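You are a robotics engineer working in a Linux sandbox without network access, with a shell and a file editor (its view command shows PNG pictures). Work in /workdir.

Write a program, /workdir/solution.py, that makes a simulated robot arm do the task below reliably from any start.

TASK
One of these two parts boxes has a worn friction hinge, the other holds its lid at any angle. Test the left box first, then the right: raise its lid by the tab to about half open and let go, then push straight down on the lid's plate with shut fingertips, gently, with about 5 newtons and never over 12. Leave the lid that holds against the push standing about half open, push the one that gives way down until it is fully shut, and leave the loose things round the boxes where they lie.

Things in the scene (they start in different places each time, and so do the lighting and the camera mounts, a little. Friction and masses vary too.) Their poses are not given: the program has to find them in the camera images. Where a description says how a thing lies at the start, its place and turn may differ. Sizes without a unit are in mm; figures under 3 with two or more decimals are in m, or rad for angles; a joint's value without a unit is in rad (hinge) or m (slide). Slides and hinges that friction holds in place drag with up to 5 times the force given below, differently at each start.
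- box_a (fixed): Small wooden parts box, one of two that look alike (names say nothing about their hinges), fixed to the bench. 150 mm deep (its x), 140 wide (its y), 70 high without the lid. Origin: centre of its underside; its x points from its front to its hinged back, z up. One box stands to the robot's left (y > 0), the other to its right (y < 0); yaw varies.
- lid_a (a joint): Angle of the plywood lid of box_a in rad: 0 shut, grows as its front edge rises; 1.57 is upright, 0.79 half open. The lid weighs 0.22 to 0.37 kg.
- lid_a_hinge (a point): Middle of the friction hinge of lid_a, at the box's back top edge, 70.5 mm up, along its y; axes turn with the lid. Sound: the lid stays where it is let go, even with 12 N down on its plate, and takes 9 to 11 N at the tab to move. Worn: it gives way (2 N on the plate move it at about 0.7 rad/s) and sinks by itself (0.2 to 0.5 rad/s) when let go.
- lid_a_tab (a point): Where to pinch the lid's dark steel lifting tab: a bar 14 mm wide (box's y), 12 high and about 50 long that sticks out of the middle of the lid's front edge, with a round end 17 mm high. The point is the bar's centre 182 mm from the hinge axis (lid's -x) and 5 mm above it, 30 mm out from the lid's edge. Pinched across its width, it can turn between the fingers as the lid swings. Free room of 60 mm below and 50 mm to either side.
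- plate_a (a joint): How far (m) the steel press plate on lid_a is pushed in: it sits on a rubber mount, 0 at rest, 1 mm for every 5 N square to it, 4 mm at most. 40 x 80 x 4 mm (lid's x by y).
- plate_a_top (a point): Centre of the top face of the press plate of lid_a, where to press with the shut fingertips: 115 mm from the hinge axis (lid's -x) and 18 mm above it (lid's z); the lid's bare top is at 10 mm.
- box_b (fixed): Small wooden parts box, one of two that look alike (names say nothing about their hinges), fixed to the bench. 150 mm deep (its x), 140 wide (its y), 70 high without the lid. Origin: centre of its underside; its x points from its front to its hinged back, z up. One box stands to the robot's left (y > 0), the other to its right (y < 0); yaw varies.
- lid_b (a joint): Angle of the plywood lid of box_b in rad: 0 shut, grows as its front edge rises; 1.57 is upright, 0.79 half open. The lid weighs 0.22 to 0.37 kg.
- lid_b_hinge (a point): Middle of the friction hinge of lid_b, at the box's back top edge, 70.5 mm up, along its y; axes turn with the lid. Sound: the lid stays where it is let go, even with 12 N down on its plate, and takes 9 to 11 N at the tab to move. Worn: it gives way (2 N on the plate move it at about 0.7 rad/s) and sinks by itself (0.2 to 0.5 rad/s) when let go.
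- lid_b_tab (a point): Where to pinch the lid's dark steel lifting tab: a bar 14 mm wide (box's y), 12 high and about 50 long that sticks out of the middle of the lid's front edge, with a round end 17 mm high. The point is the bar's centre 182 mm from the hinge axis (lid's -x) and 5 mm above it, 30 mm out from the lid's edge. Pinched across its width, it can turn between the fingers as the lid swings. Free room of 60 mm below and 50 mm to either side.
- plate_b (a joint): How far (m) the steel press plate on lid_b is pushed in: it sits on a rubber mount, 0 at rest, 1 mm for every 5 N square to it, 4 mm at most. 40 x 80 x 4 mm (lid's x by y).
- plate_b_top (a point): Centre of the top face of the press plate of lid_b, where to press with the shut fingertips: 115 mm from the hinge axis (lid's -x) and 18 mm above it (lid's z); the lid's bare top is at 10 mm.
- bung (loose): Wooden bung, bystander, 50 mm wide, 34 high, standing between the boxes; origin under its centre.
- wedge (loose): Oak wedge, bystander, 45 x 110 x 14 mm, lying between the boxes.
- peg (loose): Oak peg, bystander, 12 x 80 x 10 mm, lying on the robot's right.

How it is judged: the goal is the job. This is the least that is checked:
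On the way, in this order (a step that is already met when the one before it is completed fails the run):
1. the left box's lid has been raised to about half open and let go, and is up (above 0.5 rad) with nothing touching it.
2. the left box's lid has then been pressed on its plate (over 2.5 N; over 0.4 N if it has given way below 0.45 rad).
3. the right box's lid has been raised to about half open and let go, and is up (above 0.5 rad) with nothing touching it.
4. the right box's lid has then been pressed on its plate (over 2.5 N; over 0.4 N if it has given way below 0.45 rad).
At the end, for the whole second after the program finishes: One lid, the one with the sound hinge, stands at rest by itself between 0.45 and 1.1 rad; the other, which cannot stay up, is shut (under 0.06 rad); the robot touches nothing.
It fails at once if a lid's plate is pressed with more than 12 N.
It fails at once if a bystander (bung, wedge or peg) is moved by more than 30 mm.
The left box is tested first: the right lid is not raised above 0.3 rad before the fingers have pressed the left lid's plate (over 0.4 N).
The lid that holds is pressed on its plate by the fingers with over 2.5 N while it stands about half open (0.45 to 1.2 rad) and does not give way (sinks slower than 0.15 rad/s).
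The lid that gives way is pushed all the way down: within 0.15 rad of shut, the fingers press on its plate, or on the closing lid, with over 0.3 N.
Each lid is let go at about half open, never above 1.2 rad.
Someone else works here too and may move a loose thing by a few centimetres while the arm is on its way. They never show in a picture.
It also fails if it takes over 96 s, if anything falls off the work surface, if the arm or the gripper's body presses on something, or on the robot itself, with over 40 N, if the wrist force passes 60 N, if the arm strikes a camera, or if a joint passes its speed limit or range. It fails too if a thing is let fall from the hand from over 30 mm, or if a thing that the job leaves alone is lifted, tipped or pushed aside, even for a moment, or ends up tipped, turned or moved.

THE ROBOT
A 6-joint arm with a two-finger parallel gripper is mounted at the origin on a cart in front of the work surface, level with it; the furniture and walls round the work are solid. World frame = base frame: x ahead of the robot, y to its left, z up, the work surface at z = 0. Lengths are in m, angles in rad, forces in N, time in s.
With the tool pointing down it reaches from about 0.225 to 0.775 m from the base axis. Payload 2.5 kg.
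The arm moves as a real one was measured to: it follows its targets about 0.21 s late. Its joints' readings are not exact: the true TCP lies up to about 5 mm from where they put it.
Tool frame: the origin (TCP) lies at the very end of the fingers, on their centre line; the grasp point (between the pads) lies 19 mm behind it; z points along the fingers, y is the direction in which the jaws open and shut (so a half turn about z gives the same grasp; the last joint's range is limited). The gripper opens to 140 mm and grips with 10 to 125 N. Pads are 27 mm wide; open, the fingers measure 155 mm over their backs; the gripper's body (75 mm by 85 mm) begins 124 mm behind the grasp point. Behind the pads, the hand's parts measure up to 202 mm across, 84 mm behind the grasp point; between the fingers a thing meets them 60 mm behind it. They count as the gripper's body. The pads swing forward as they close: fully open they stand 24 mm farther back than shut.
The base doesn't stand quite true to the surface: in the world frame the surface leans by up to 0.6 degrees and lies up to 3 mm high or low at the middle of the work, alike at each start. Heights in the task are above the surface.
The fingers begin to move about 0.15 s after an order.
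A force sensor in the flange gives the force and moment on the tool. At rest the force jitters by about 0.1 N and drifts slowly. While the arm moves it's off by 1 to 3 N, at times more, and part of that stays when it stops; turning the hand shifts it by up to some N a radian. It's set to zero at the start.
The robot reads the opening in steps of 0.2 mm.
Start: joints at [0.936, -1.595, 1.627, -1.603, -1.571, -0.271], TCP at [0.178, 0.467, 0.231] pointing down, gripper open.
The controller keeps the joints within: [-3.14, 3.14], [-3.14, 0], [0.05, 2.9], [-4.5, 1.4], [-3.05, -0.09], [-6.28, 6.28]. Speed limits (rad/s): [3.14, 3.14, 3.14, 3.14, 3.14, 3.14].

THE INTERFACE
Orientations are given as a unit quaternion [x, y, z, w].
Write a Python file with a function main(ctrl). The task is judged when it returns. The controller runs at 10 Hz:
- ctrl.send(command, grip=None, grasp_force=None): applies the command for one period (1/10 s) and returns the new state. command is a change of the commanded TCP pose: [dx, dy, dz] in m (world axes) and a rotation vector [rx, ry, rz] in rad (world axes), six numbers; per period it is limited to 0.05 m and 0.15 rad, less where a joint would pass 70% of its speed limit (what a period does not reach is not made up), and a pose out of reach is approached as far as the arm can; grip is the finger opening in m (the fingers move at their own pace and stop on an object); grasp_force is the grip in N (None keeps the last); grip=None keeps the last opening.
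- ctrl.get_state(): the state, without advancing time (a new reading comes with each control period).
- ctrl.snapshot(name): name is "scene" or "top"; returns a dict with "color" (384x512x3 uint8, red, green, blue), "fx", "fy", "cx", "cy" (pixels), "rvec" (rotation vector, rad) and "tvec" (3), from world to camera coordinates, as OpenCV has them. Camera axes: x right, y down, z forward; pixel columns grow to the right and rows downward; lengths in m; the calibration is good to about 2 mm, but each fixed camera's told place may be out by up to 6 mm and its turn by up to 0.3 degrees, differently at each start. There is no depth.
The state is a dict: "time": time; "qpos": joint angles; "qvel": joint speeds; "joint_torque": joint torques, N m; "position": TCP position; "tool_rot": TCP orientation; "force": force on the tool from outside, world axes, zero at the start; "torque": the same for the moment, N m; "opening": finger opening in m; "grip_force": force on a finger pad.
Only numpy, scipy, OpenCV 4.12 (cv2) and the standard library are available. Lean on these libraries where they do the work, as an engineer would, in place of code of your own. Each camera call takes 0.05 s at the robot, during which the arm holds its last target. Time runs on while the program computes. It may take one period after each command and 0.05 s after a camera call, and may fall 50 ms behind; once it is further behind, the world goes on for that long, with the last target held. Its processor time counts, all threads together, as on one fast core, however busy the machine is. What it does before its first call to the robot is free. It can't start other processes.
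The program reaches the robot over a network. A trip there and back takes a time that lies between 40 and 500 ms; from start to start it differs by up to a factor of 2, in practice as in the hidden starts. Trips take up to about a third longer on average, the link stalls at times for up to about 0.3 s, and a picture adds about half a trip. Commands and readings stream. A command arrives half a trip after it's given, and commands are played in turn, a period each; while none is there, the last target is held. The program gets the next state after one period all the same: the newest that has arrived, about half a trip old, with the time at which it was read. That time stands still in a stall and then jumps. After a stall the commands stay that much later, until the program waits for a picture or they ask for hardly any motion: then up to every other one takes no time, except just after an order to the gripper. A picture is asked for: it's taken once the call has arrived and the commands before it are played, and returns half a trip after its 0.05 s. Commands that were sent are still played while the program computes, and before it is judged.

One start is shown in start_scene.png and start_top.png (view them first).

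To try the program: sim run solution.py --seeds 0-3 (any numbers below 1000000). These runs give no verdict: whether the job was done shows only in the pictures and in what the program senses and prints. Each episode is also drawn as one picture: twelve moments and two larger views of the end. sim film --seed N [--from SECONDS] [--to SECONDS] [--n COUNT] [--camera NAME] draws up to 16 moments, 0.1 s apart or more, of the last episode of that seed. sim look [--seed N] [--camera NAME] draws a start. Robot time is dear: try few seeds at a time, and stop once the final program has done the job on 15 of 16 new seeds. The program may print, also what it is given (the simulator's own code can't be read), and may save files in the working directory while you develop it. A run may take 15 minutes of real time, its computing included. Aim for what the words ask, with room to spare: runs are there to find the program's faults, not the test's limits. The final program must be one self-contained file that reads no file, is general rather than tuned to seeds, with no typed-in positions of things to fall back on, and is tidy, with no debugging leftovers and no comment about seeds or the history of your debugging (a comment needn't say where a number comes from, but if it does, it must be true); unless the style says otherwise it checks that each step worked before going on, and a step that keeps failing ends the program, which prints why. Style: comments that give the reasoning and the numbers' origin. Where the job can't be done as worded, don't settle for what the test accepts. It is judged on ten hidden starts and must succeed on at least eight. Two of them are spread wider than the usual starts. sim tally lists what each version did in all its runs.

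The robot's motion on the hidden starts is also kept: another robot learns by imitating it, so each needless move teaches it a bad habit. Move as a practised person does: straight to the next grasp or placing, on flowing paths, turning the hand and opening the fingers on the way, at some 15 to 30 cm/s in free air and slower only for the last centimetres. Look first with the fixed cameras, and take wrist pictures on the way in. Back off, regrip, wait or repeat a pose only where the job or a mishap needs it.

View /workdir/start_scene.png

View /workdir/start_top.png

```bash
cd /workdir; ls -la; sim --help; sim run --help; sim look --help; sim film --help; nproc; python3 -V
```

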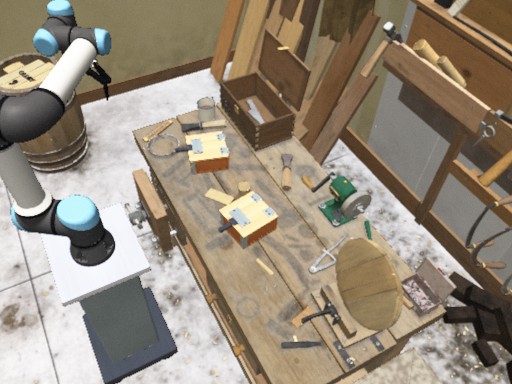

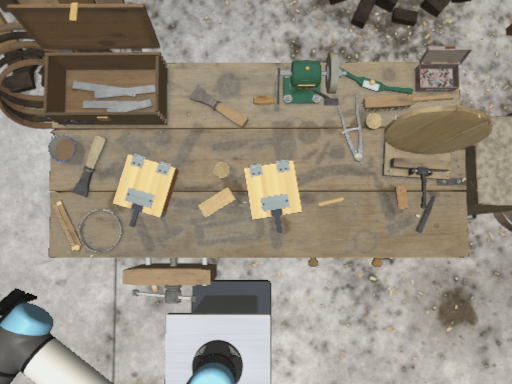

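```text
total 636
drwxr-xr-x  3 agent agent   4096 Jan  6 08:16 .
drwxr-xr-x 23 root  root    4096 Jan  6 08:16 ..
drwxr-xr-x  2 agent agent   4096 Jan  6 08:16 pics
-rw-r--r--  1 agent agent 355266 Jan  1  1970 start_scene.png
-rw-r--r--  1 agent agent 281719 Jan  1  1970 start_top.png
usage: sim [-h] {run,look,film,tally} ...

positional arguments:
  {run,look,film,tally}

options:
  -h, --help            show this help message and exit
usage: sim run [-h] [--seeds SEEDS] [--film] program

positional arguments:
  program

options:
  -h, --help     show this help message and exit
  --seeds SEEDS
  --film
usage: sim look [-h] [--seed SEED] [--camera CAMERA]

options:
  -h, --help       show this help message and exit
  --seed SEED
  --camera CAMERA
usage: sim film [-h] [--seed SEED] [--from START] [--to STOP] [--n N]
                [--camera CAMERA]

options:
  -h, --help       show this help message and exit
  --seed SEED
  --from START
  --to STOP
  --n N
  --camera CAMERA
4
Python 3.13.15
```

```bash
cd /workdir; mkdir -p data; cat > cap.py <<'E'
import pickle,time,os,glob
def main(ctrl):
    s=ctrl.get_state()
    d={n:ctrl.snapshot(n) for n in("top","scene")}
    d['s']=s
    print(s); print(ctrl.get_state()['time'])
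    for n in("top","scene"): print({k:v for k,v in d[n].items() if k!='color'})
    pickle.dump(d,open('/workdir/data/c%d.pkl'%int(time.time()*1000),'wb'))
E
time sim run cap.py --seeds 0-3; ls data pics; sim look --seed 5; sim tally
```

```text
seed 0: ran (1.73 s)
  peaks (forces smoothed over 0.04 s; joint_speed as a share of its limit): {'wrist_N': 0.02, 'joint_speed': 0.0}
  printed:
    {'time': 0.0, 'qpos': array([ 0.9357  , -1.5945  ,  1.6272  , -1.6035  , -1.5708  , -0.271308]), 'qvel': array([ 0.00129812, -0.00055011, -0.00232226, -0.000232  , -0.0016839 ,
           -0.00021416]), 'joint_torque': array([-5.98315579e-03, -2.28181505e+01, -2.37049246e+01, -2.64482334e+00,
           -5.62289603e-03,  2.81156726e-03]), 'position': array([0.17791105, 0.4672859 , 0.23119886]), 'tool_rot': array([8.23352045e-01, 5.67530977e-01, 2.33514504e-06, 1.13724030e-06]), 'force': array([0., 0., 0.]), 'torque': array([-8.34729095e-05, -1.17449050e-03,  7.10461520e-04]), 'grip_force': 0.0, 'opening': 0.14003000000000002}
    0.375
    {'fx': 452.9299189748088, 'fy': 452.9299189748088, 'cx': 250.8710842356781, 'cy': 191.26566216301873, 'rvec': array([ 2.17481407, -2.16968239,  0.08966846]), 'tvec': array([-0.10645846,  0.54980399,  1.35029461])}
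    {'fx': 463.4533856730392, 'fy': 463.4533856730392, 'cx': 246.8681013828764, 'cy': 197.14784005802144, 'rvec': array([ 2.38382149, -0.62671998,  0.18807002]), 'tvec': array([-0.51366182,  0.16501282,  1.61776597])}
seed 1: ran (1.71 s)
  peaks (forces smoothed over 0.04 s; joint_speed as a share of its limit): {'wrist_N': 0.02, 'joint_speed': 0.0}
  printed:
    {'time': 0.0, 'qpos': array([ 0.9357  , -1.5945  ,  1.6272  , -1.6035  , -1.5708  , -0.271296]), 'qvel': array([-0.00022828,  0.0005259 , -0.00199671,  0.00059479,  0.0025636 ,
            0.00171181]), 'joint_torque': array([-4.44489621e-03, -2.28274523e+01, -2.37014138e+01, -2.64376989e+00,
            2.21573245e-03,  6.57988253e-03]), 'position': array([0.17791105, 0.4672859 , 0.23119886]), 'tool_rot': array([8.23355450e-01, 5.67526037e-01, 2.33515187e-06, 1.13722629e-06]), 'force': array([0., 0., 0.]), 'torque': array([0.01361301, 0.00907482, 0.00512953]), 'grip_force': 0.0, 'opening': 0.14003000000000002}
    0.35
    {'fx': 452.9299189748088, 'fy': 452.9299189748088, 'cx': 250.8710842356781, 'cy': 191.26566216301873, 'rvec': array([ 2.16583855, -2.20824418,  0.06804528]), 'tvec': array([-0.11276125,  0.51839705,  1.35834572])}
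    {'fx': 463.4533856730392, 'fy': 463.4533856730392, 'cx': 246.8681013828764, 'cy': 197.14784005802144, 'rvec': array([ 2.38530108, -0.6087659 ,  0.21076598]), 'tvec': array([-0.53984686,  0.18469686,  1.5980712 ])}
seed 2: ran (1.75 s)
  peaks (forces smoothed over 0.04 s; joint_speed as a share of its limit): {'wrist_N': 0.02, 'joint_speed': 0.0}
  printed:
    {'time': 0.0, 'qpos': array([ 0.9357  , -1.5945  ,  1.6272  , -1.6035  , -1.5708  , -0.271296]), 'qvel': array([-0.00050354, -0.00085223,  0.00129184,  0.00148306,  0.00149406,
           -0.0018372 ]), 'joint_torque': array([-5.95767292e-03, -2.28337051e+01, -2.37052019e+01, -2.64496475e+00,
           -4.97923947e-03, -5.13556999e-03]), 'position': array([0.17791105, 0.4672859 , 0.23119886]), 'tool_rot': array([8.23355450e-01, 5.67526037e-01, 2.33515187e-06, 1.13722629e-06]), 'force': array([0., 0., 0.]), 'torque': array([-0.00020898,  0.00197767,  0.00149135]), 'grip_force': 0.0, 'opening': 0.14003000000000002}
    0.4083
    {'fx': 452.9299189748088, 'fy': 452.9299189748088, 'cx': 250.8710842356781, 'cy': 191.26566216301873, 'rvec': array([ 2.13836641, -2.20345111,  0.07997882]), 'tvec': array([-0.10128923,  0.53756334,  1.37791635])}
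    {'fx': 463.4533856730392, 'fy': 463.4533856730392, 'cx': 246.8681013828764, 'cy': 197.14784005802144, 'rvec': array([ 2.39569267, -0.59530362,  0.21007728]), 'tvec': array([-0.52698446,  0.15098959,  1.62211071])}
seed 3: ran (1.8 s)
  peaks (forces smoothed over 0.04 s; joint_speed as a share of its limit): {'wrist_N': 0.02, 'joint_speed': 0.0}
  printed:
    {'time': 0.0, 'qpos': array([ 0.9357  , -1.5945  ,  1.6272  , -1.6035  , -1.5708  , -0.271296]), 'qvel': array([-0.00086705,  0.00123965,  0.00012975,  0.00192244, -0.00027947,
           -0.00131885]), 'joint_torque': array([-1.18947289e-02, -2.28442104e+01, -2.37067999e+01, -2.63700650e+00,
           -1.63187445e-03, -1.04310758e-03]), 'position': array([0.17791105, 0.4672859 , 0.23119886]), 'tool_rot': array([8.23355450e-01, 5.67526037e-01, 2.33515187e-06, 1.13722629e-06]), 'force': array([0., 0., 0.]), 'torque': array([-0.01071677,  0.00167854,  0.00816966]), 'grip_force': 0.0, 'opening': 0.14003000000000002}
    0.425
    {'fx': 452.9299189748088, 'fy': 452.9299189748088, 'cx': 250.8710842356781, 'cy': 191.26566216301873, 'rvec': array([ 2.16472251, -2.19291043,  0.06638089]), 'tvec': array([-0.11130888,  0.53134412,  1.37901939])}
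    {'fx': 463.4533856730392, 'fy': 463.4533856730392, 'cx': 246.8681013828764, 'cy': 197.14784005802144, 'rvec': array([ 2.4020755 , -0.55249221,  0.21688458]), 'tvec': array([-0.52408161,  0.15533754,  1.61905677])}
4 run
data:
c1799223492514.pkl
c1799223492577.pkl
c1799223492606.pkl
c1799223492632.pkl

pics:
picture: /workdir/pics/look_1.png
version 1, cap.py: 4 runs, on seeds 0-3; peak wrist force 0 N, highest fall 0 mm, largest shift of a thing to be left alone 0 mm
The program as it stands hasn't run.

real	0m6.468s
user	0m0.028s
sys	0m0.004s
```

```bash
cd /workdir; cat > cap.py <<'E'
import pickle,time,os,glob
def main(ctrl):
    d={n:ctrl.snapshot(n) for n in("top","scene")}
    pickle.dump(d,open('/workdir/data/c%d.pkl'%int(time.time()*1000),'wb'))
E
sim run cap.py --seeds 4-23 >/dev/null
cat > mont.py <<'E'
import pickle,glob,cv2,numpy as np
fs=sorted(glob.glob('data/c*.pkl'))
for n,(x0,x1,y0,y1) in (('top',(70,370,110,270)),('scene',(130,330,90,280))):
  for p in range(2):
    ims=[cv2.resize(pickle.load(open(f,'rb'))[n]['color'][y0:y1,x0:x1,::-1],None,fx=2.2,fy=2.2,interpolation=cv2.INTER_CUBIC) for f in fs[p*12:p*12+12]]
    k=3 if n=='top' else 4
    cv2.imwrite(f'm_{n}{p}.png',np.vstack([np.hstack(ims[i:i+k]) for i in range(0,12,k)]))
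E
python3 mont.py; ls data | wc -l
```

View /workdir/m_top0.png

View /workdir/m_scene0.png

View /workdir/m_top1.png

View /workdir/pics/look_1.png

```text
24
```

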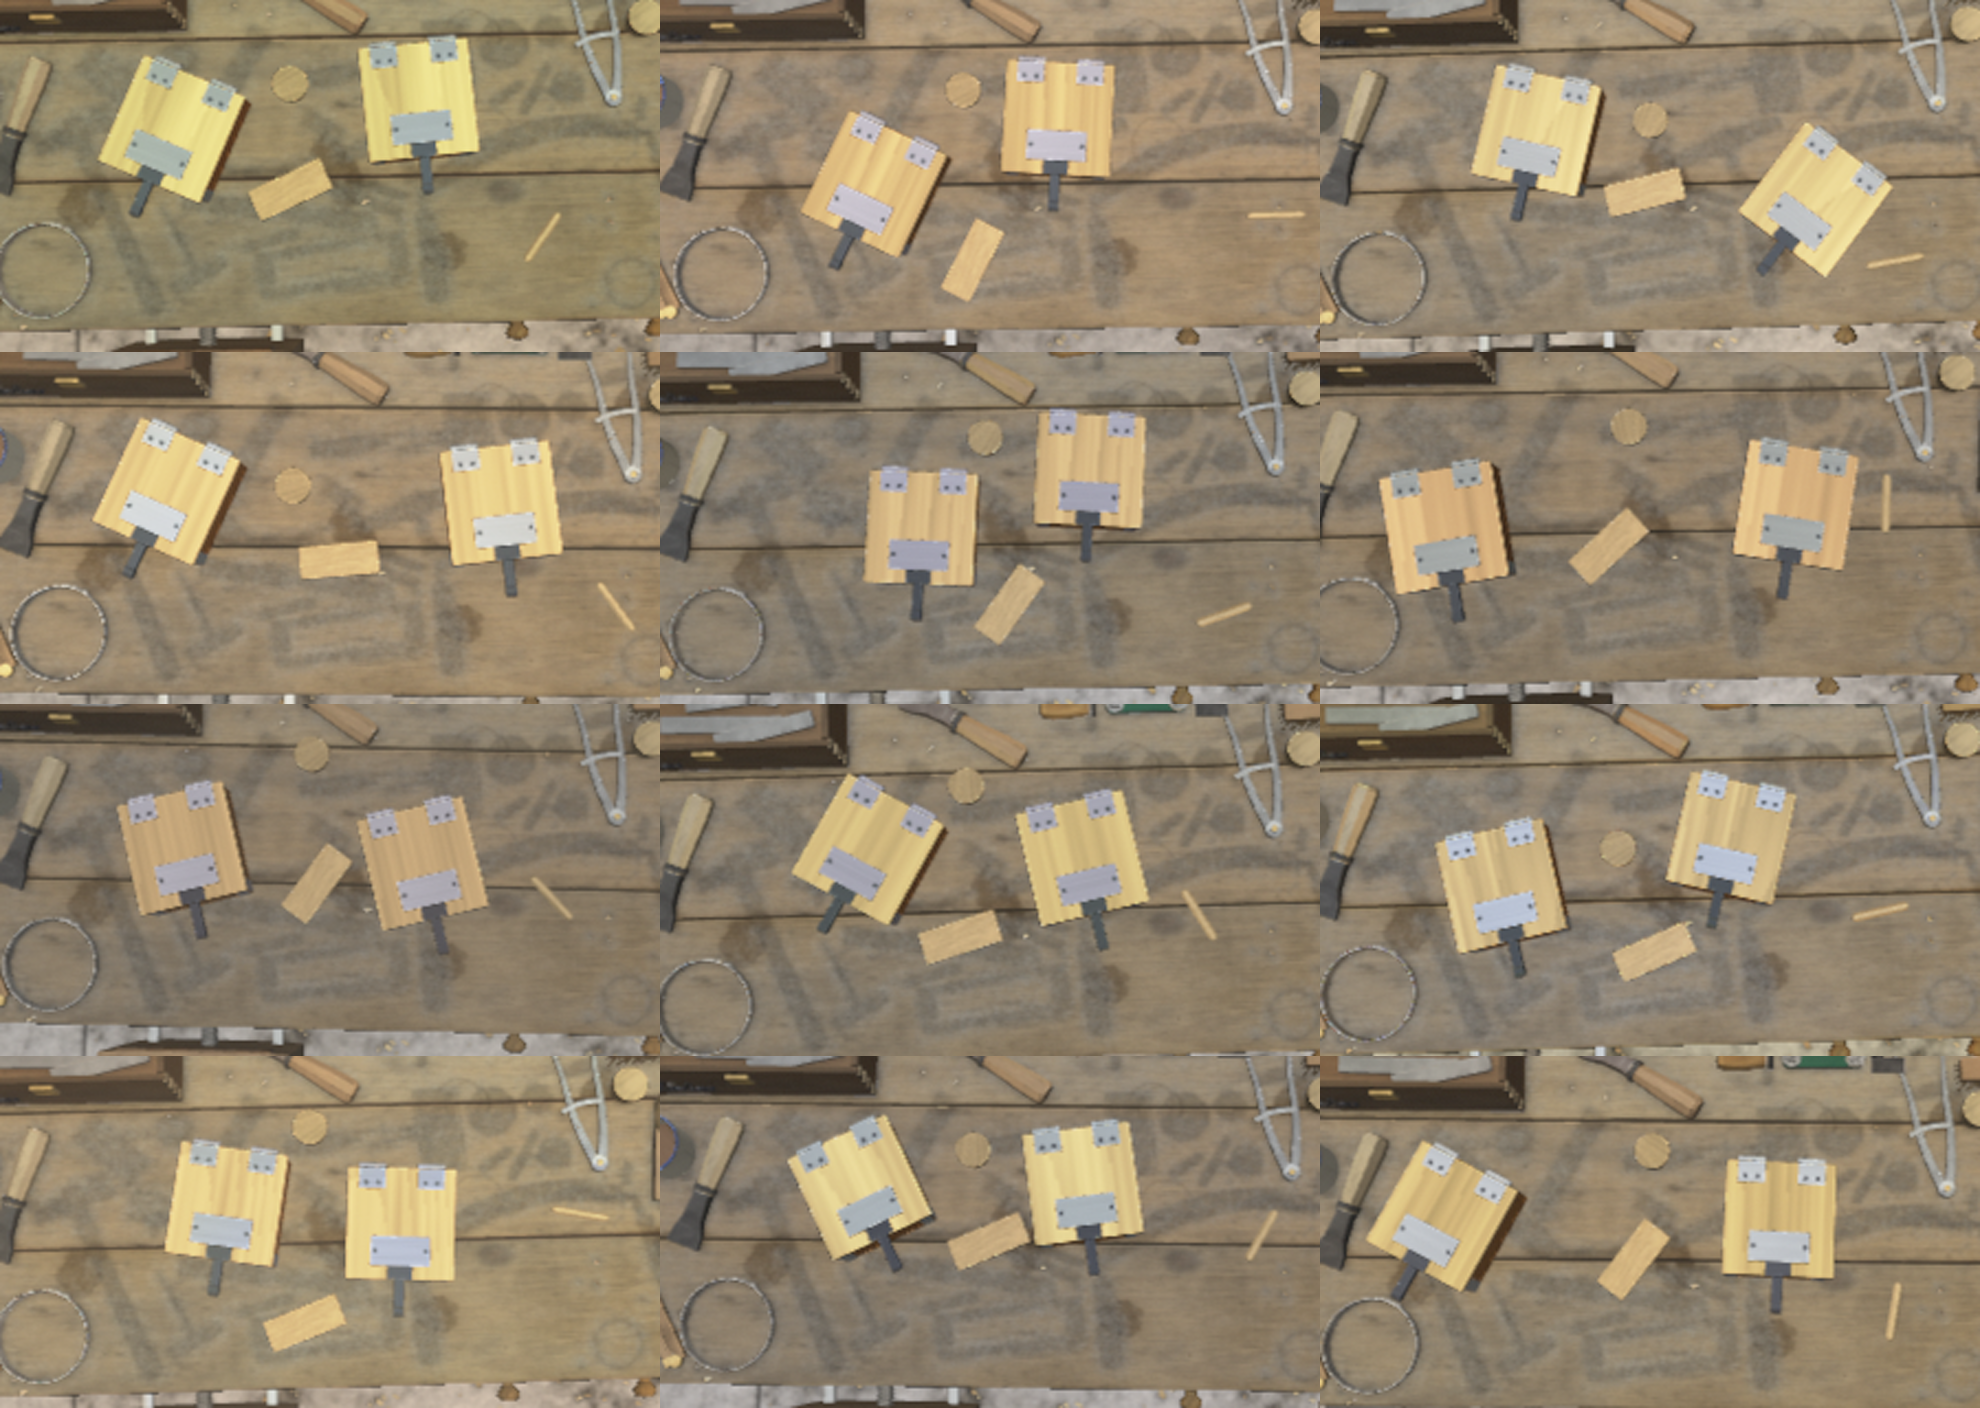

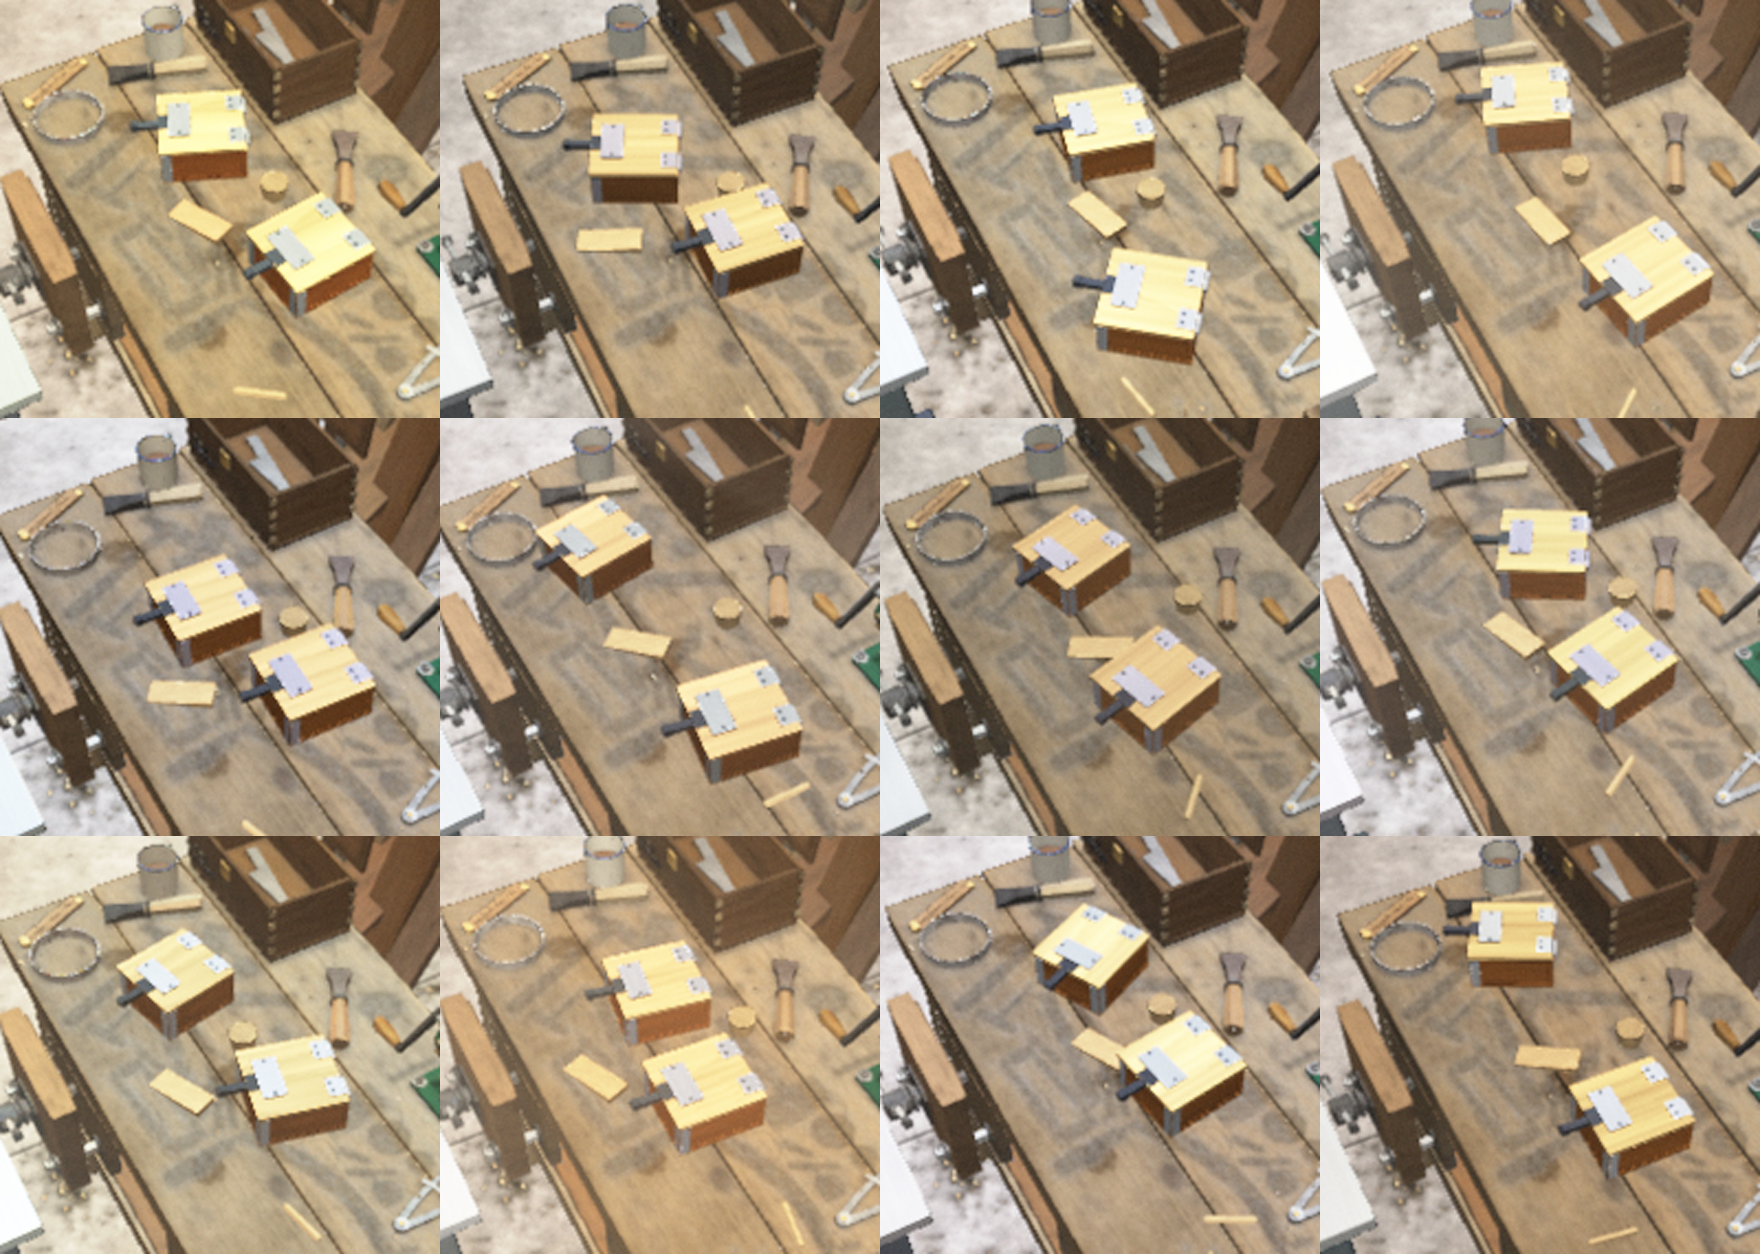

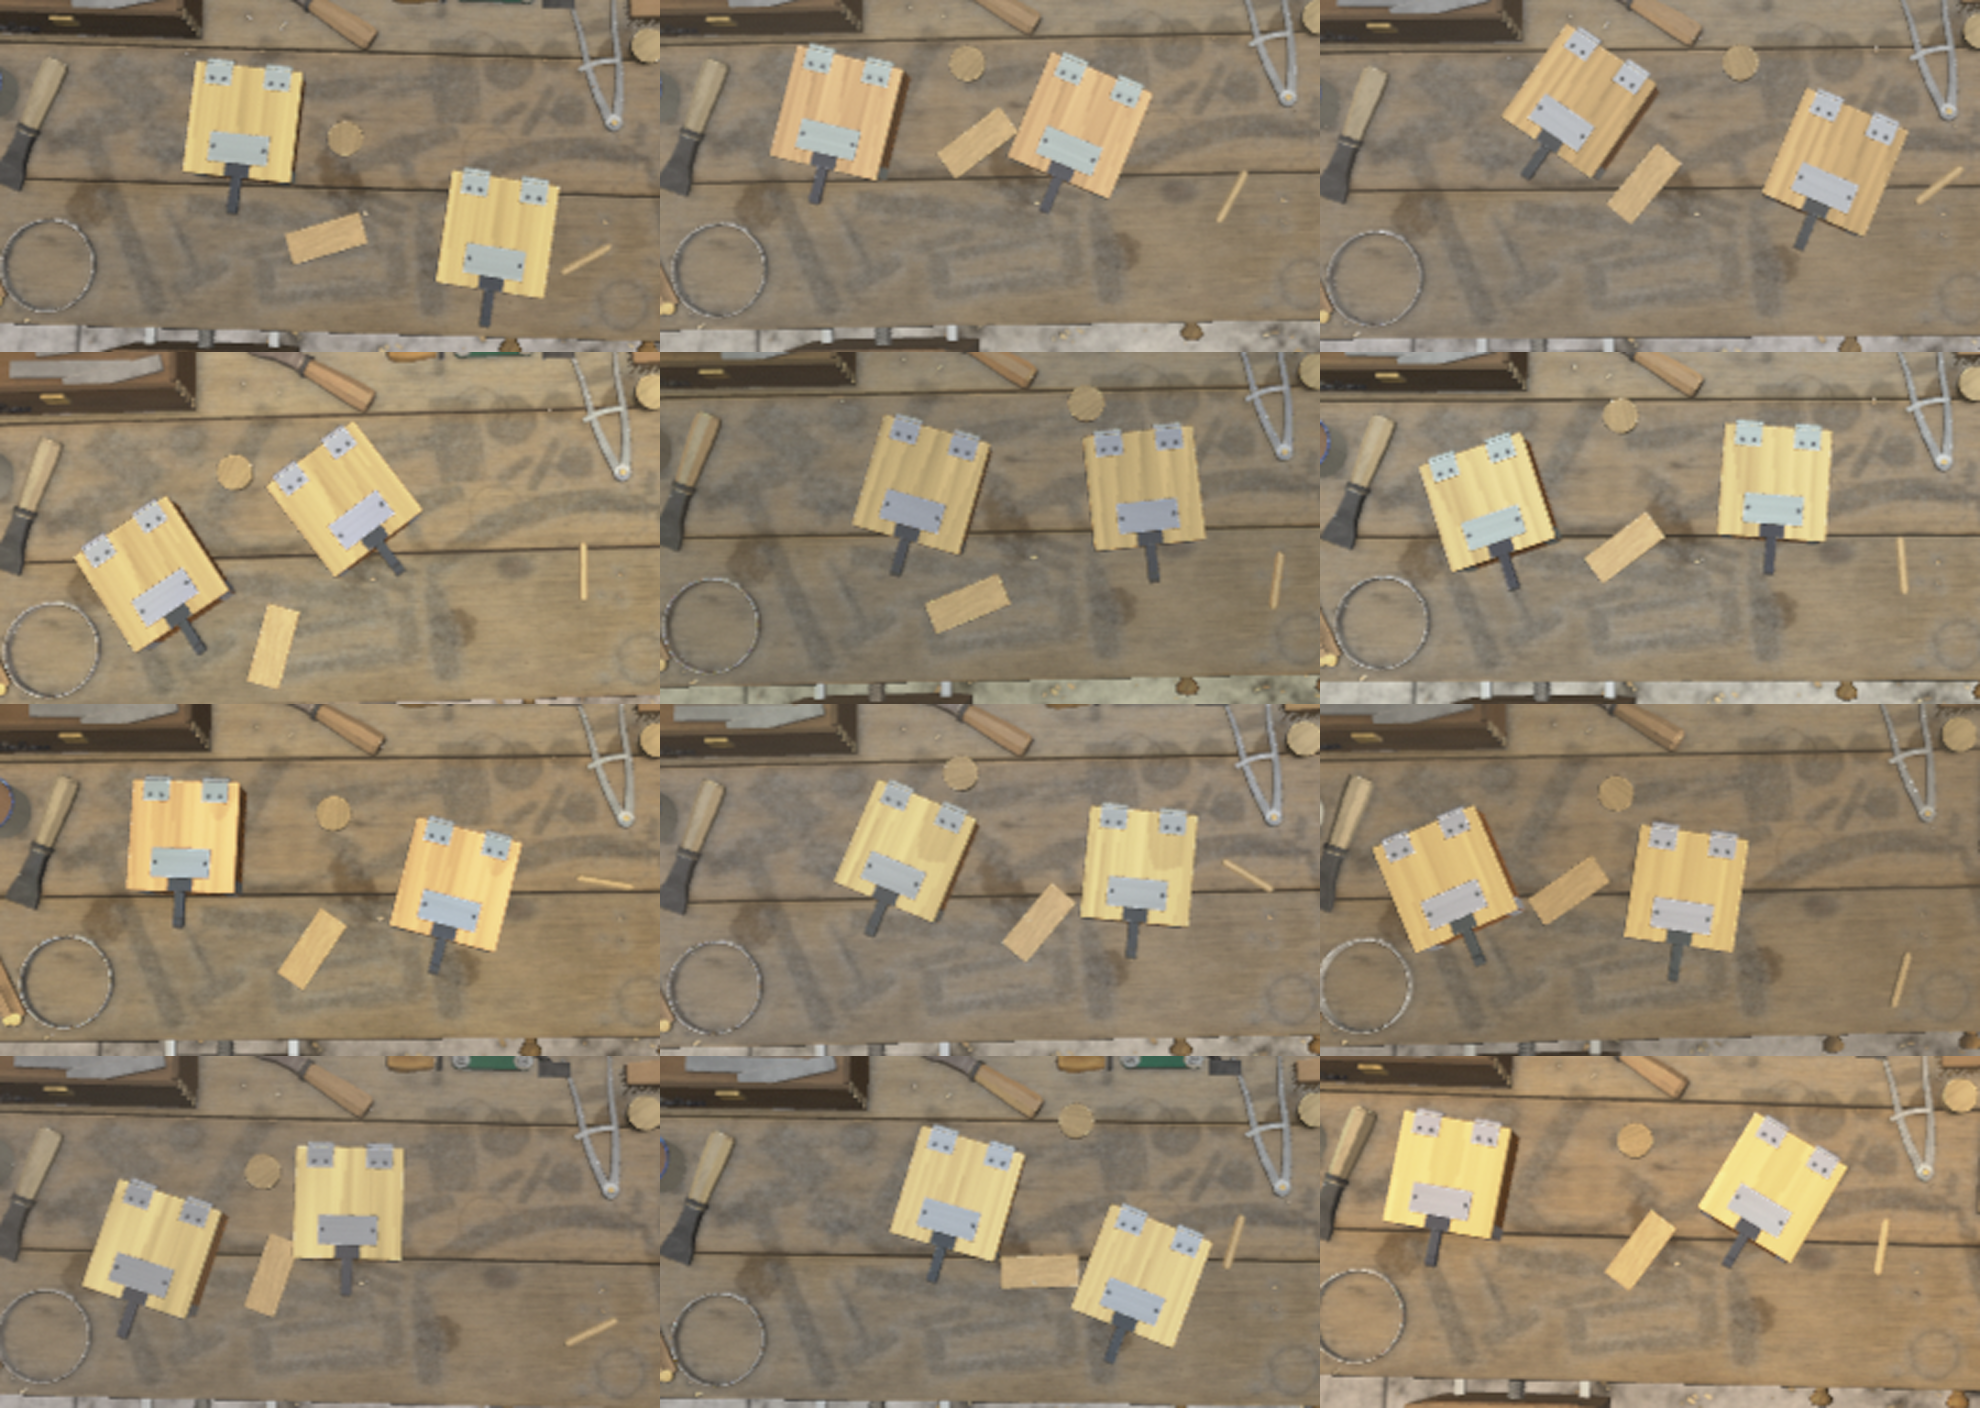

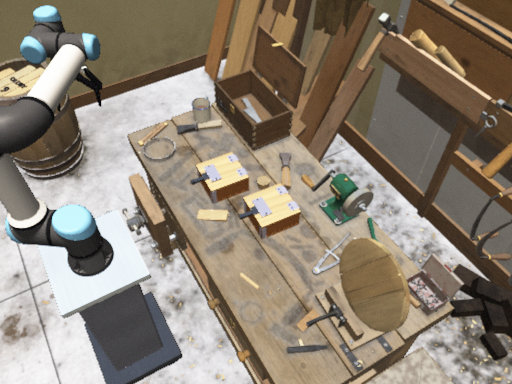

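```bash
cd /workdir; cat > v0.py <<'E'
import pickle,glob,cv2,numpy as np,time
def project(cam,P):
    R=cv2.Rodrigues(np.asarray(cam['rvec'],float))[0]
    q=P@R.T+cam['tvec']
    return q[...,:2]/q[...,2:]*[cam['fx'],cam['fy']]+[cam['cx'],cam['cy']]
def plan(cam,xs,ys,z):
    X,Y=np.meshgrid(xs,ys,indexing='ij')
    uv=project(cam,np.dstack([X,Y,np.full_like(X,z)])).astype(np.float32)
    return cv2.remap(cam['color'],uv,None,cv2.INTER_LINEAR)
G=.004
def feats(im):
    im=im.astype(np.float32)
    return np.dstack([im.mean(2), 1.5*((im[...,0]+im[...,1])/2-im[...,2])])
def templ(yaw):
    a=np.arange(-36,37)*G
    X,Y=np.meshgrid(a,a,indexing='ij')
    x=X*np.cos(yaw)+Y*np.sin(yaw)-.075; y=-X*np.sin(yaw)+Y*np.cos(yaw)
    r=lambda x0,x1,w:(x>x0)&(x<x1)&(abs(y)<w)
    T=np.zeros(X.shape+(2,),np.float32)
    T[r(-.152,0,.072)]=(60,70)
    T[r(-.135,-.095,.04)]=(60,-50)
    T[r(-.205,-.135,.007)]=(-60,-50)
    T[r(-.03,0,.058)&(abs(y)>.022)]=(60,-50)
    return T
def coarse(cam):
    xs=np.arange(.15,.9,G); ys=np.arange(-.6,.6,G)
    F=feats(plan(cam,xs,ys,.0805))
    yaws=np.radians(np.arange(-70,71,7))
    S=np.array([cv2.matchTemplate(F,templ(a),cv2.TM_CCOEFF_NORMED) for a in yaws])
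    out=[]
    for sg in(1,-1):
        s=np.where(sg*ys[36:-36]>0,S,-1)
        k,i,j=np.unravel_index(s.argmax(),s.shape)
        s2=s.copy(); s2[:,max(i-15,0):i+15,max(j-15,0):j+15]=-1
        out.append((xs[i+36],ys[j+36],yaws[k],s.max(),s2.max()))
    return out
if __name__=='__main__':
    acc=[]
    for f in sorted(glob.glob('data/c*.pkl')):
        d=pickle.load(open(f,'rb')); t=time.process_time(); o=coarse(d['top']); print(np.round(o,3).tolist(),round(time.process_time()-t,3))
        for x,y,a,*_ in o:
            u,v=np.meshgrid(np.arange(.1,-.15,-.0005),np.arange(.1,-.1,-.0005),indexing='ij')
            P=np.dstack([x+u*np.cos(a)-v*np.sin(a),y+u*np.sin(a)+v*np.cos(a),u*0+.0805])
            acc.append(cv2.remap(d['top']['color'],project(d['top'],P).astype(np.float32),None,cv2.INTER_CUBIC))
    ref=acc[1]; al=[]
    for im in acc:
        M=np.eye(2,3,dtype=np.float32)
        g=lambda i:cv2.cvtColor(i,cv2.COLOR_RGB2GRAY)
        _,M=cv2.findTransformECC(g(ref),g(im),M,cv2.MOTION_EUCLIDEAN)
        al.append(cv2.warpAffine(im,M,(im.shape[1],im.shape[0]),flags=cv2.WARP_INVERSE_MAP|1))
    m=np.mean(al,0).astype(np.uint8)
    cv2.imwrite('mean.png',cv2.resize(m[...,::-1],None,fx=2,fy=2))
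    R=cv2.Rodrigues(d['top']['rvec'])[0];print(-R.T@d['top']['tvec'])
    R=cv2.Rodrigues(d['scene']['rvec'])[0];print(-R.T@d['scene']['tvec'])
E
python3 v0.py
```

View /workdir/mean.png

```text
[[0.586, 0.176, -0.367, 0.803, 0.285], [0.622, -0.152, 0.122, 0.843, 0.29]] 0.139
[[0.526, 0.132, -0.489, 0.804, 0.29], [0.61, -0.12, -0.122, 0.81, 0.269]] 0.083
[[0.606, 0.128, -0.244, 0.805, 0.287], [0.502, -0.248, -0.733, 0.865, 0.318]] 0.082
[[0.602, 0.204, -0.367, 0.817, 0.303], [0.586, -0.24, 0.122, 0.885, 0.275]] 0.083
[[0.546, 0.064, -0.122, 0.796, 0.293], [0.622, -0.164, -0.122, 0.825, 0.275]] 0.084
[[0.53, 0.216, 0.122, 0.842, 0.298], [0.554, -0.244, -0.122, 0.854, 0.318]] 0.082
[[0.566, 0.168, 0.244, 0.883, 0.29], [0.554, -0.16, 0.244, 0.836, 0.327]] 0.08
[[0.606, 0.124, -0.489, 0.781, 0.313], [0.586, -0.156, 0.244, 0.845, 0.27]] 0.084
[[0.546, 0.164, 0.244, 0.863, 0.276], [0.602, -0.148, -0.244, 0.824, 0.255]] 0.081
[[0.578, 0.092, -0.122, 0.84, 0.304], [0.546, -0.14, -0.122, 0.788, 0.257]] 0.078
[[0.602, 0.172, 0.489, 0.832, 0.293], [0.61, -0.136, 0.122, 0.844, 0.311]] 0.079
[[0.57, 0.252, -0.489, 0.83, 0.362], [0.574, -0.196, 0.0, 0.838, 0.249]] 0.08
[[0.61, 0.092, -0.122, 0.83, 0.311], [0.466, -0.26, -0.122, 0.891, 0.301]] 0.079
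[[0.622, 0.188, -0.244, 0.819, 0.277], [0.602, -0.14, -0.367, 0.816, 0.305]] 0.079
[[0.642, 0.072, -0.611, 0.759, 0.326], [0.558, -0.268, -0.367, 0.837, 0.32]] 0.081
[[0.502, 0.216, 0.611, 0.838, 0.352], [0.594, -0.04, 0.611, 0.848, 0.275]] 0.086
[[0.582, 0.064, -0.244, 0.824, 0.283], [0.574, -0.228, 0.122, 0.86, 0.273]] 0.08
[[0.566, 0.196, 0.367, 0.854, 0.299], [0.59, -0.196, -0.122, 0.857, 0.273]] 0.084
[[0.606, 0.188, 0.0, 0.808, 0.283], [0.534, -0.184, -0.244, 0.889, 0.311]] 0.082
[[0.59, 0.088, -0.367, 0.858, 0.326], [0.562, -0.228, -0.122, 0.865, 0.321]] 0.085
[[0.546, 0.228, 0.367, 0.872, 0.315], [0.526, -0.096, -0.122, 0.867, 0.303]] 0.079
[[0.534, 0.208, -0.244, 0.87, 0.343], [0.602, -0.056, 0.0, 0.81, 0.271]] 0.078
[[0.606, 0.02, -0.244, 0.831, 0.326], [0.498, -0.232, -0.367, 0.875, 0.531]] 0.082
[[0.602, 0.224, -0.122, 0.813, 0.349], [0.594, -0.216, -0.489, 0.872, 0.276]] 0.083
[ 0.41161596 -0.12779201  1.41603077]
[ 0.0436562  -1.05500723  1.34791304]
```

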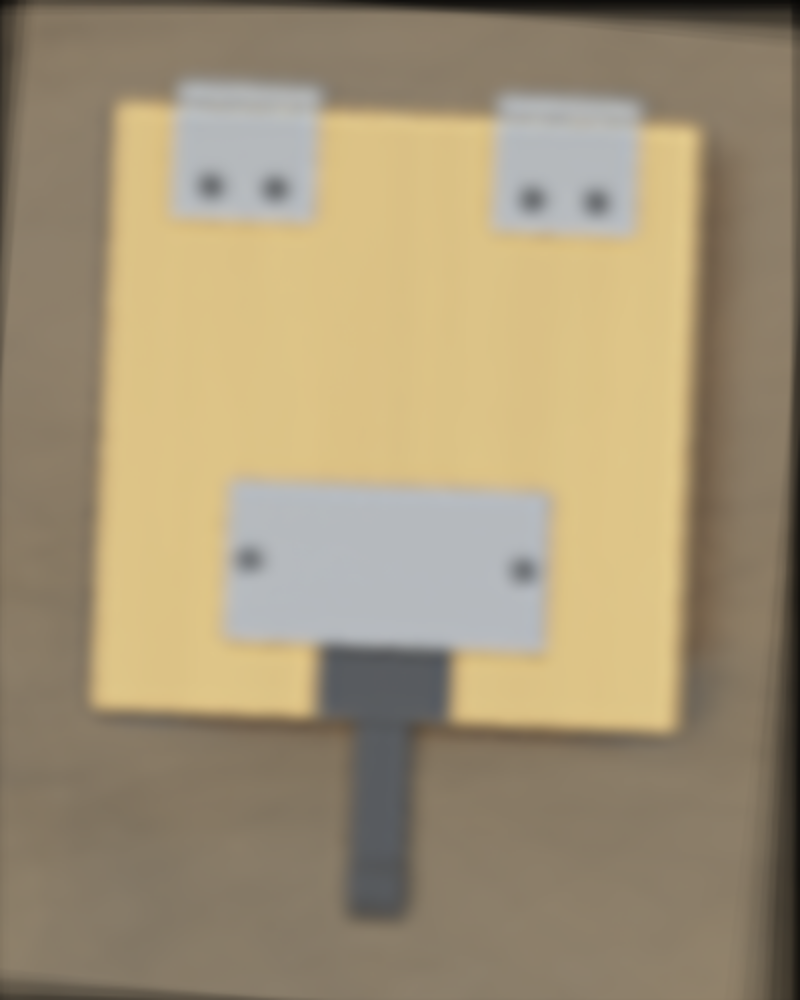

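```bash
cd /workdir; cat > vision.py <<'E'
import cv2
import numpy as np
from scipy.optimize import least_squares
from scipy.spatial.transform import Rotation

HINGE_HEIGHT = 0.0705
LID_TOP = 0.010
PARTS = [
    ((-0.150, 0.000), (-0.070, 0.070), (-0.0705, 0.000), None),        # box
    ((-0.152, 0.000), (-0.073, 0.073), (0.000, 0.010), None),          # lid's edges
    ((-0.152, 0.000), (-0.073, 0.073), (0.010, 0.010), (60, 70)),      # lid's top
    ((-0.029, 0.004), (0.022, 0.058), (0.010, 0.012), (60, -50)),      # hinge leaf
    ((-0.029, 0.004), (-0.058, -0.022), (0.010, 0.012), (60, -50)),    # hinge leaf
    ((-0.202, -0.152), (-0.007, 0.007), (-0.001, 0.011), (-60, -50)),  # tab
    ((-0.152, -0.135), (-0.016, 0.016), (0.010, 0.012), (-60, -50)),   # tab's root
    ((-0.135, -0.095), (-0.040, 0.040), (0.014, 0.018), (60, -50)),    # press plate
]
def project(shot, points):
    rot = cv2.Rodrigues(np.asarray(shot["rvec"], float))[0]
    p = points @ rot.T + shot["tvec"]
    return p[..., :2] / p[..., 2:] * [shot["fx"], shot["fy"]] + [shot["cx"], shot["cy"]]

def outlines(shot, pose):
    corners = np.array([np.stack(np.meshgrid(*part[:3]), -1).reshape(8, 3) for part in PARTS])
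    rot = Rotation.from_euler("z", pose[2]).as_matrix()
    return project(shot, corners @ rot.T + [pose[0], pose[1], HINGE_HEIGHT])

def misfit_in(shot, guess):
    polys = outlines(shot, guess)
    mask = np.zeros(shot["color"].shape[:2], np.uint8)
    for poly in polys:
        cv2.fillConvexPoly(mask, cv2.convexHull(np.rint(poly).astype(np.int32)), 1)
    rows, cols = np.nonzero(cv2.dilate(mask, np.ones((11, 11), np.uint8)))
    pixels = np.column_stack([cols, rows]).astype(float)
    seen = shot["color"][rows, cols].astype(float)
    hulls = [cv2.convexHull(p.astype(np.float32), returnPoints=False).ravel() for p in polys]
    def misfit(pose):
        cover = []
        free = np.ones(len(pixels))
        for poly, hull in list(zip(outlines(shot, pose), hulls))[::-1]:
            a = poly[hull]
            edge = np.roll(a, -1, 0) - a
            normal = edge[:, ::-1] * [1, -1] / np.linalg.norm(edge, axis=1, keepdims=True)
            outside = (normal @ pixels.T - (normal * a).sum(1)[:, None]).max(0)
            cover.append(free * (0.5 - 0.5 * np.tanh(outside / 0.8)))
            free = free - cover[-1]
        cover = np.array(cover + [free])
        colours = np.linalg.solve(cover @ cover.T + 1e-6 * np.eye(len(cover)), cover @ seen)
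        return (cover.T @ colours - seen).ravel()
    return misfit
def fit(shot,g):
    r=least_squares(misfit_in(shot,g),g,x_scale=[.003,.003,.04],xtol=1e-4,ftol=1e-4,max_nfev=20)
    return r
if __name__=='__main__':
    import v0,pickle,glob,time
    ims=[];D=[]
    for f in sorted(glob.glob('data/c*.pkl')):
        d=pickle.load(open(f,'rb'))
        for x,y,a,*_ in v0.coarse(d['top']):
            t=time.process_time()
            g=np.array([x+.075*np.cos(a),y+.075*np.sin(a),a])
            r=fit(d['top'],g); r2=fit(d['scene'],r.x)
            D.append((r2.x-r.x)*1000)
            print(r.x.round(3),D[-1].round(1),r.fun.std().round(1),r2.fun.std().round(1),r.nfev,r2.nfev,round(time.process_time()-t,3))
            for n,rr in(('top',r),('scene',r2)):
                o=outlines(d[n],rr.x); c=np.rint(o.reshape(-1,2).mean(0)).astype(int)-45
                im=cv2.resize(d[n]['color'][c[1]:c[1]+90,c[0]:c[0]+90,::-1],None,fx=5,fy=5,interpolation=2)
                for p in o: cv2.polylines(im,[cv2.convexHull(np.rint((p-c+.5)*5-.5).astype(np.int32))],True,(0,0,255),1)
                ims.append(im)
    print(np.mean(D,0),np.std(D,0))
    cv2.imwrite('fit.png',np.vstack([np.hstack(ims[i:i+4]) for i in (0,24,60)]))
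E
OMP_NUM_THREADS=1 python3 vision.py
```

View /workdir/fit.png

```text
[ 0.656  0.145 -0.416] [9.5 2.5 9.9] 11.1 18.5 5 9 0.055
[ 0.694 -0.145  0.081] [ 9.4 -1.2  8.5] 13.0 19.5 5 7 0.05
[ 0.593  0.097 -0.447] [0.8 4.3 2.7] 10.2 13.9 6 5 0.047
[ 0.685 -0.124 -0.068] [-0.1  4.3 -1.2] 13.7 20.7 5 6 0.046
[ 0.679  0.11  -0.242] [-4.9 12.9  7.2] 11.9 25.7 3 8 0.044
[ 0.559 -0.295 -0.677] [-5.4  8.2  1.6] 11.0 15.4 6 10 0.063
[ 0.67   0.173 -0.412] [-1.7 12.7 10.3] 10.8 20.9 4 9 0.05
[ 0.661 -0.232  0.114] [-2.9  5.3 -1.9] 10.4 13.6 4 6 0.039
[ 0.621  0.06  -0.06 ] [-4.1  1.5  4.2] 9.9 16.7 5 5 0.041
[ 0.695 -0.171 -0.073] [-2.5  1.7 10.3] 12.3 21.3 6 4 0.048
[0.605 0.23  0.161] [ 5.5  7.1 -7.4] 11.1 17.4 5 8 0.057
[ 0.629 -0.257 -0.167] [ 0.6  3.2 -1.2] 10.2 13.4 5 7 0.054
[0.638 0.188 0.263] [ 6.5 16.8  3.9] 8.4 13.7 3 10 0.058
[ 0.626 -0.139  0.256] [ 5.5 13.1  4.3] 9.1 14.9 5 10 0.07
[ 0.672  0.088 -0.525] [-3.  -1.4 -0.4] 11.6 21.4 4 8 0.051
[ 0.659 -0.142  0.199] [-1.  -2.9  4.9] 9.9 15.8 5 7 0.057
[0.619 0.178 0.208] [ 8.1 -0.2  2. ] 10.5 14.4 5 7 0.051
[ 0.675 -0.168 -0.251] [ 6.8 -0.3  6.5] 12.5 19.1 4 6 0.042
[ 0.653  0.081 -0.163] [ 8.  11.4  4.9] 9.1 17.1 5 8 0.049
[ 0.62  -0.146 -0.056] [7.1 8.4 3.9] 10.9 12.3 5 8 0.052
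[0.669 0.203 0.456] [-5.8 14.2  9.9] 11.0 23.8 5 8 0.053
[ 0.683 -0.124  0.138] [-6.3  9.4  3.5] 12.4 19.7 5 7 0.051
[ 0.638  0.217 -0.475] [ 0.2  0.4 -1.4] 11.7 21.0 4 3 0.033
[ 0.646 -0.199 -0.036] [-0.1 -1.   0.4] 11.1 17.5 5 4 0.037
[ 0.684  0.084 -0.08 ] [ 0.4 -6.5  8.8] 12.0 23.2 5 9 0.055
[ 0.54  -0.267 -0.127] [ 1.1 -9.   1.1] 9.6 14.2 5 9 0.063
[ 0.696  0.168 -0.247] [-5.   1.3 -1.2] 10.2 24.1 4 5 0.042
[ 0.668 -0.17  -0.416] [-5.7  0.1  5.2] 12.0 18.6 5 9 0.06
[ 0.704  0.031 -0.601] [-0.9 -3.3 -4.7] 11.2 23.2 4 5 0.04
[ 0.625 -0.295 -0.41 ] [-2.9 -4.2 -2. ] 9.2 15.2 5 7 0.054
[0.563 0.257 0.575] [ 4.1 10.2  7.4] 10.7 17.2 5 8 0.057
[0.654 0.003 0.633] [3.  6.4 2.9] 11.9 16.7 5 8 0.06
[ 0.655  0.044 -0.292] [ 6.   6.3 11.5] 8.7 17.1 5 7 0.05
[ 0.647 -0.22   0.087] [7.  3.8 6.5] 8.8 15.4 6 8 0.062
[0.636 0.221 0.322] [ 8.3 15.4  1.6] 11.5 17.0 4 10 0.055
[ 0.664 -0.201 -0.081] [ 6.3 12.3  5.7] 10.4 17.4 5 11 0.067
[ 0.679  0.184 -0.045] [6.5 1.4 6.9] 12.4 20.6 5 6 0.047
[ 0.608 -0.201 -0.262] [ 4.3 -4.5 -0.8] 11.1 15.1 4 7 0.054
[ 0.659  0.059 -0.406] [-13.   -6.2  -7. ] 9.3 18.2 5 8 0.052
[ 0.637 -0.235 -0.114] [-12.4  -7.1  -2.7] 10.4 15.3 4 8 0.049
[0.614 0.255 0.391] [9.6 9.1 0.5] 10.6 23.9 4 7 0.046
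[ 0.6   -0.11  -0.168] [7.7 6.7 1.9] 8.8 20.4 5 7 0.048
[ 0.606  0.186 -0.285] [-1.2  7.8 -0.5] 8.7 14.9 4 7 0.045
[ 0.677 -0.058 -0.002] [-0.6  5.1  7.1] 11.4 20.2 4 6 0.044
[ 0.68  -0.002 -0.267] [-6.6  3.7 -2.6] 11.4 16.4 4 5 0.042
[ 0.569 -0.259 -0.361] [-6.   4.1 -0.1] 11.2 13.9 5 6 0.045
[ 0.677  0.214 -0.146] [ 1.1 13.5 18.4] 11.8 20.8 4 6 0.042
[ 0.66  -0.252 -0.519] [2.1 8.2 5.3] 11.3 14.8 4 7 0.043
[0.90540498 4.2753083  3.21843992] [5.67762163 6.39900382 5.03637635]
```

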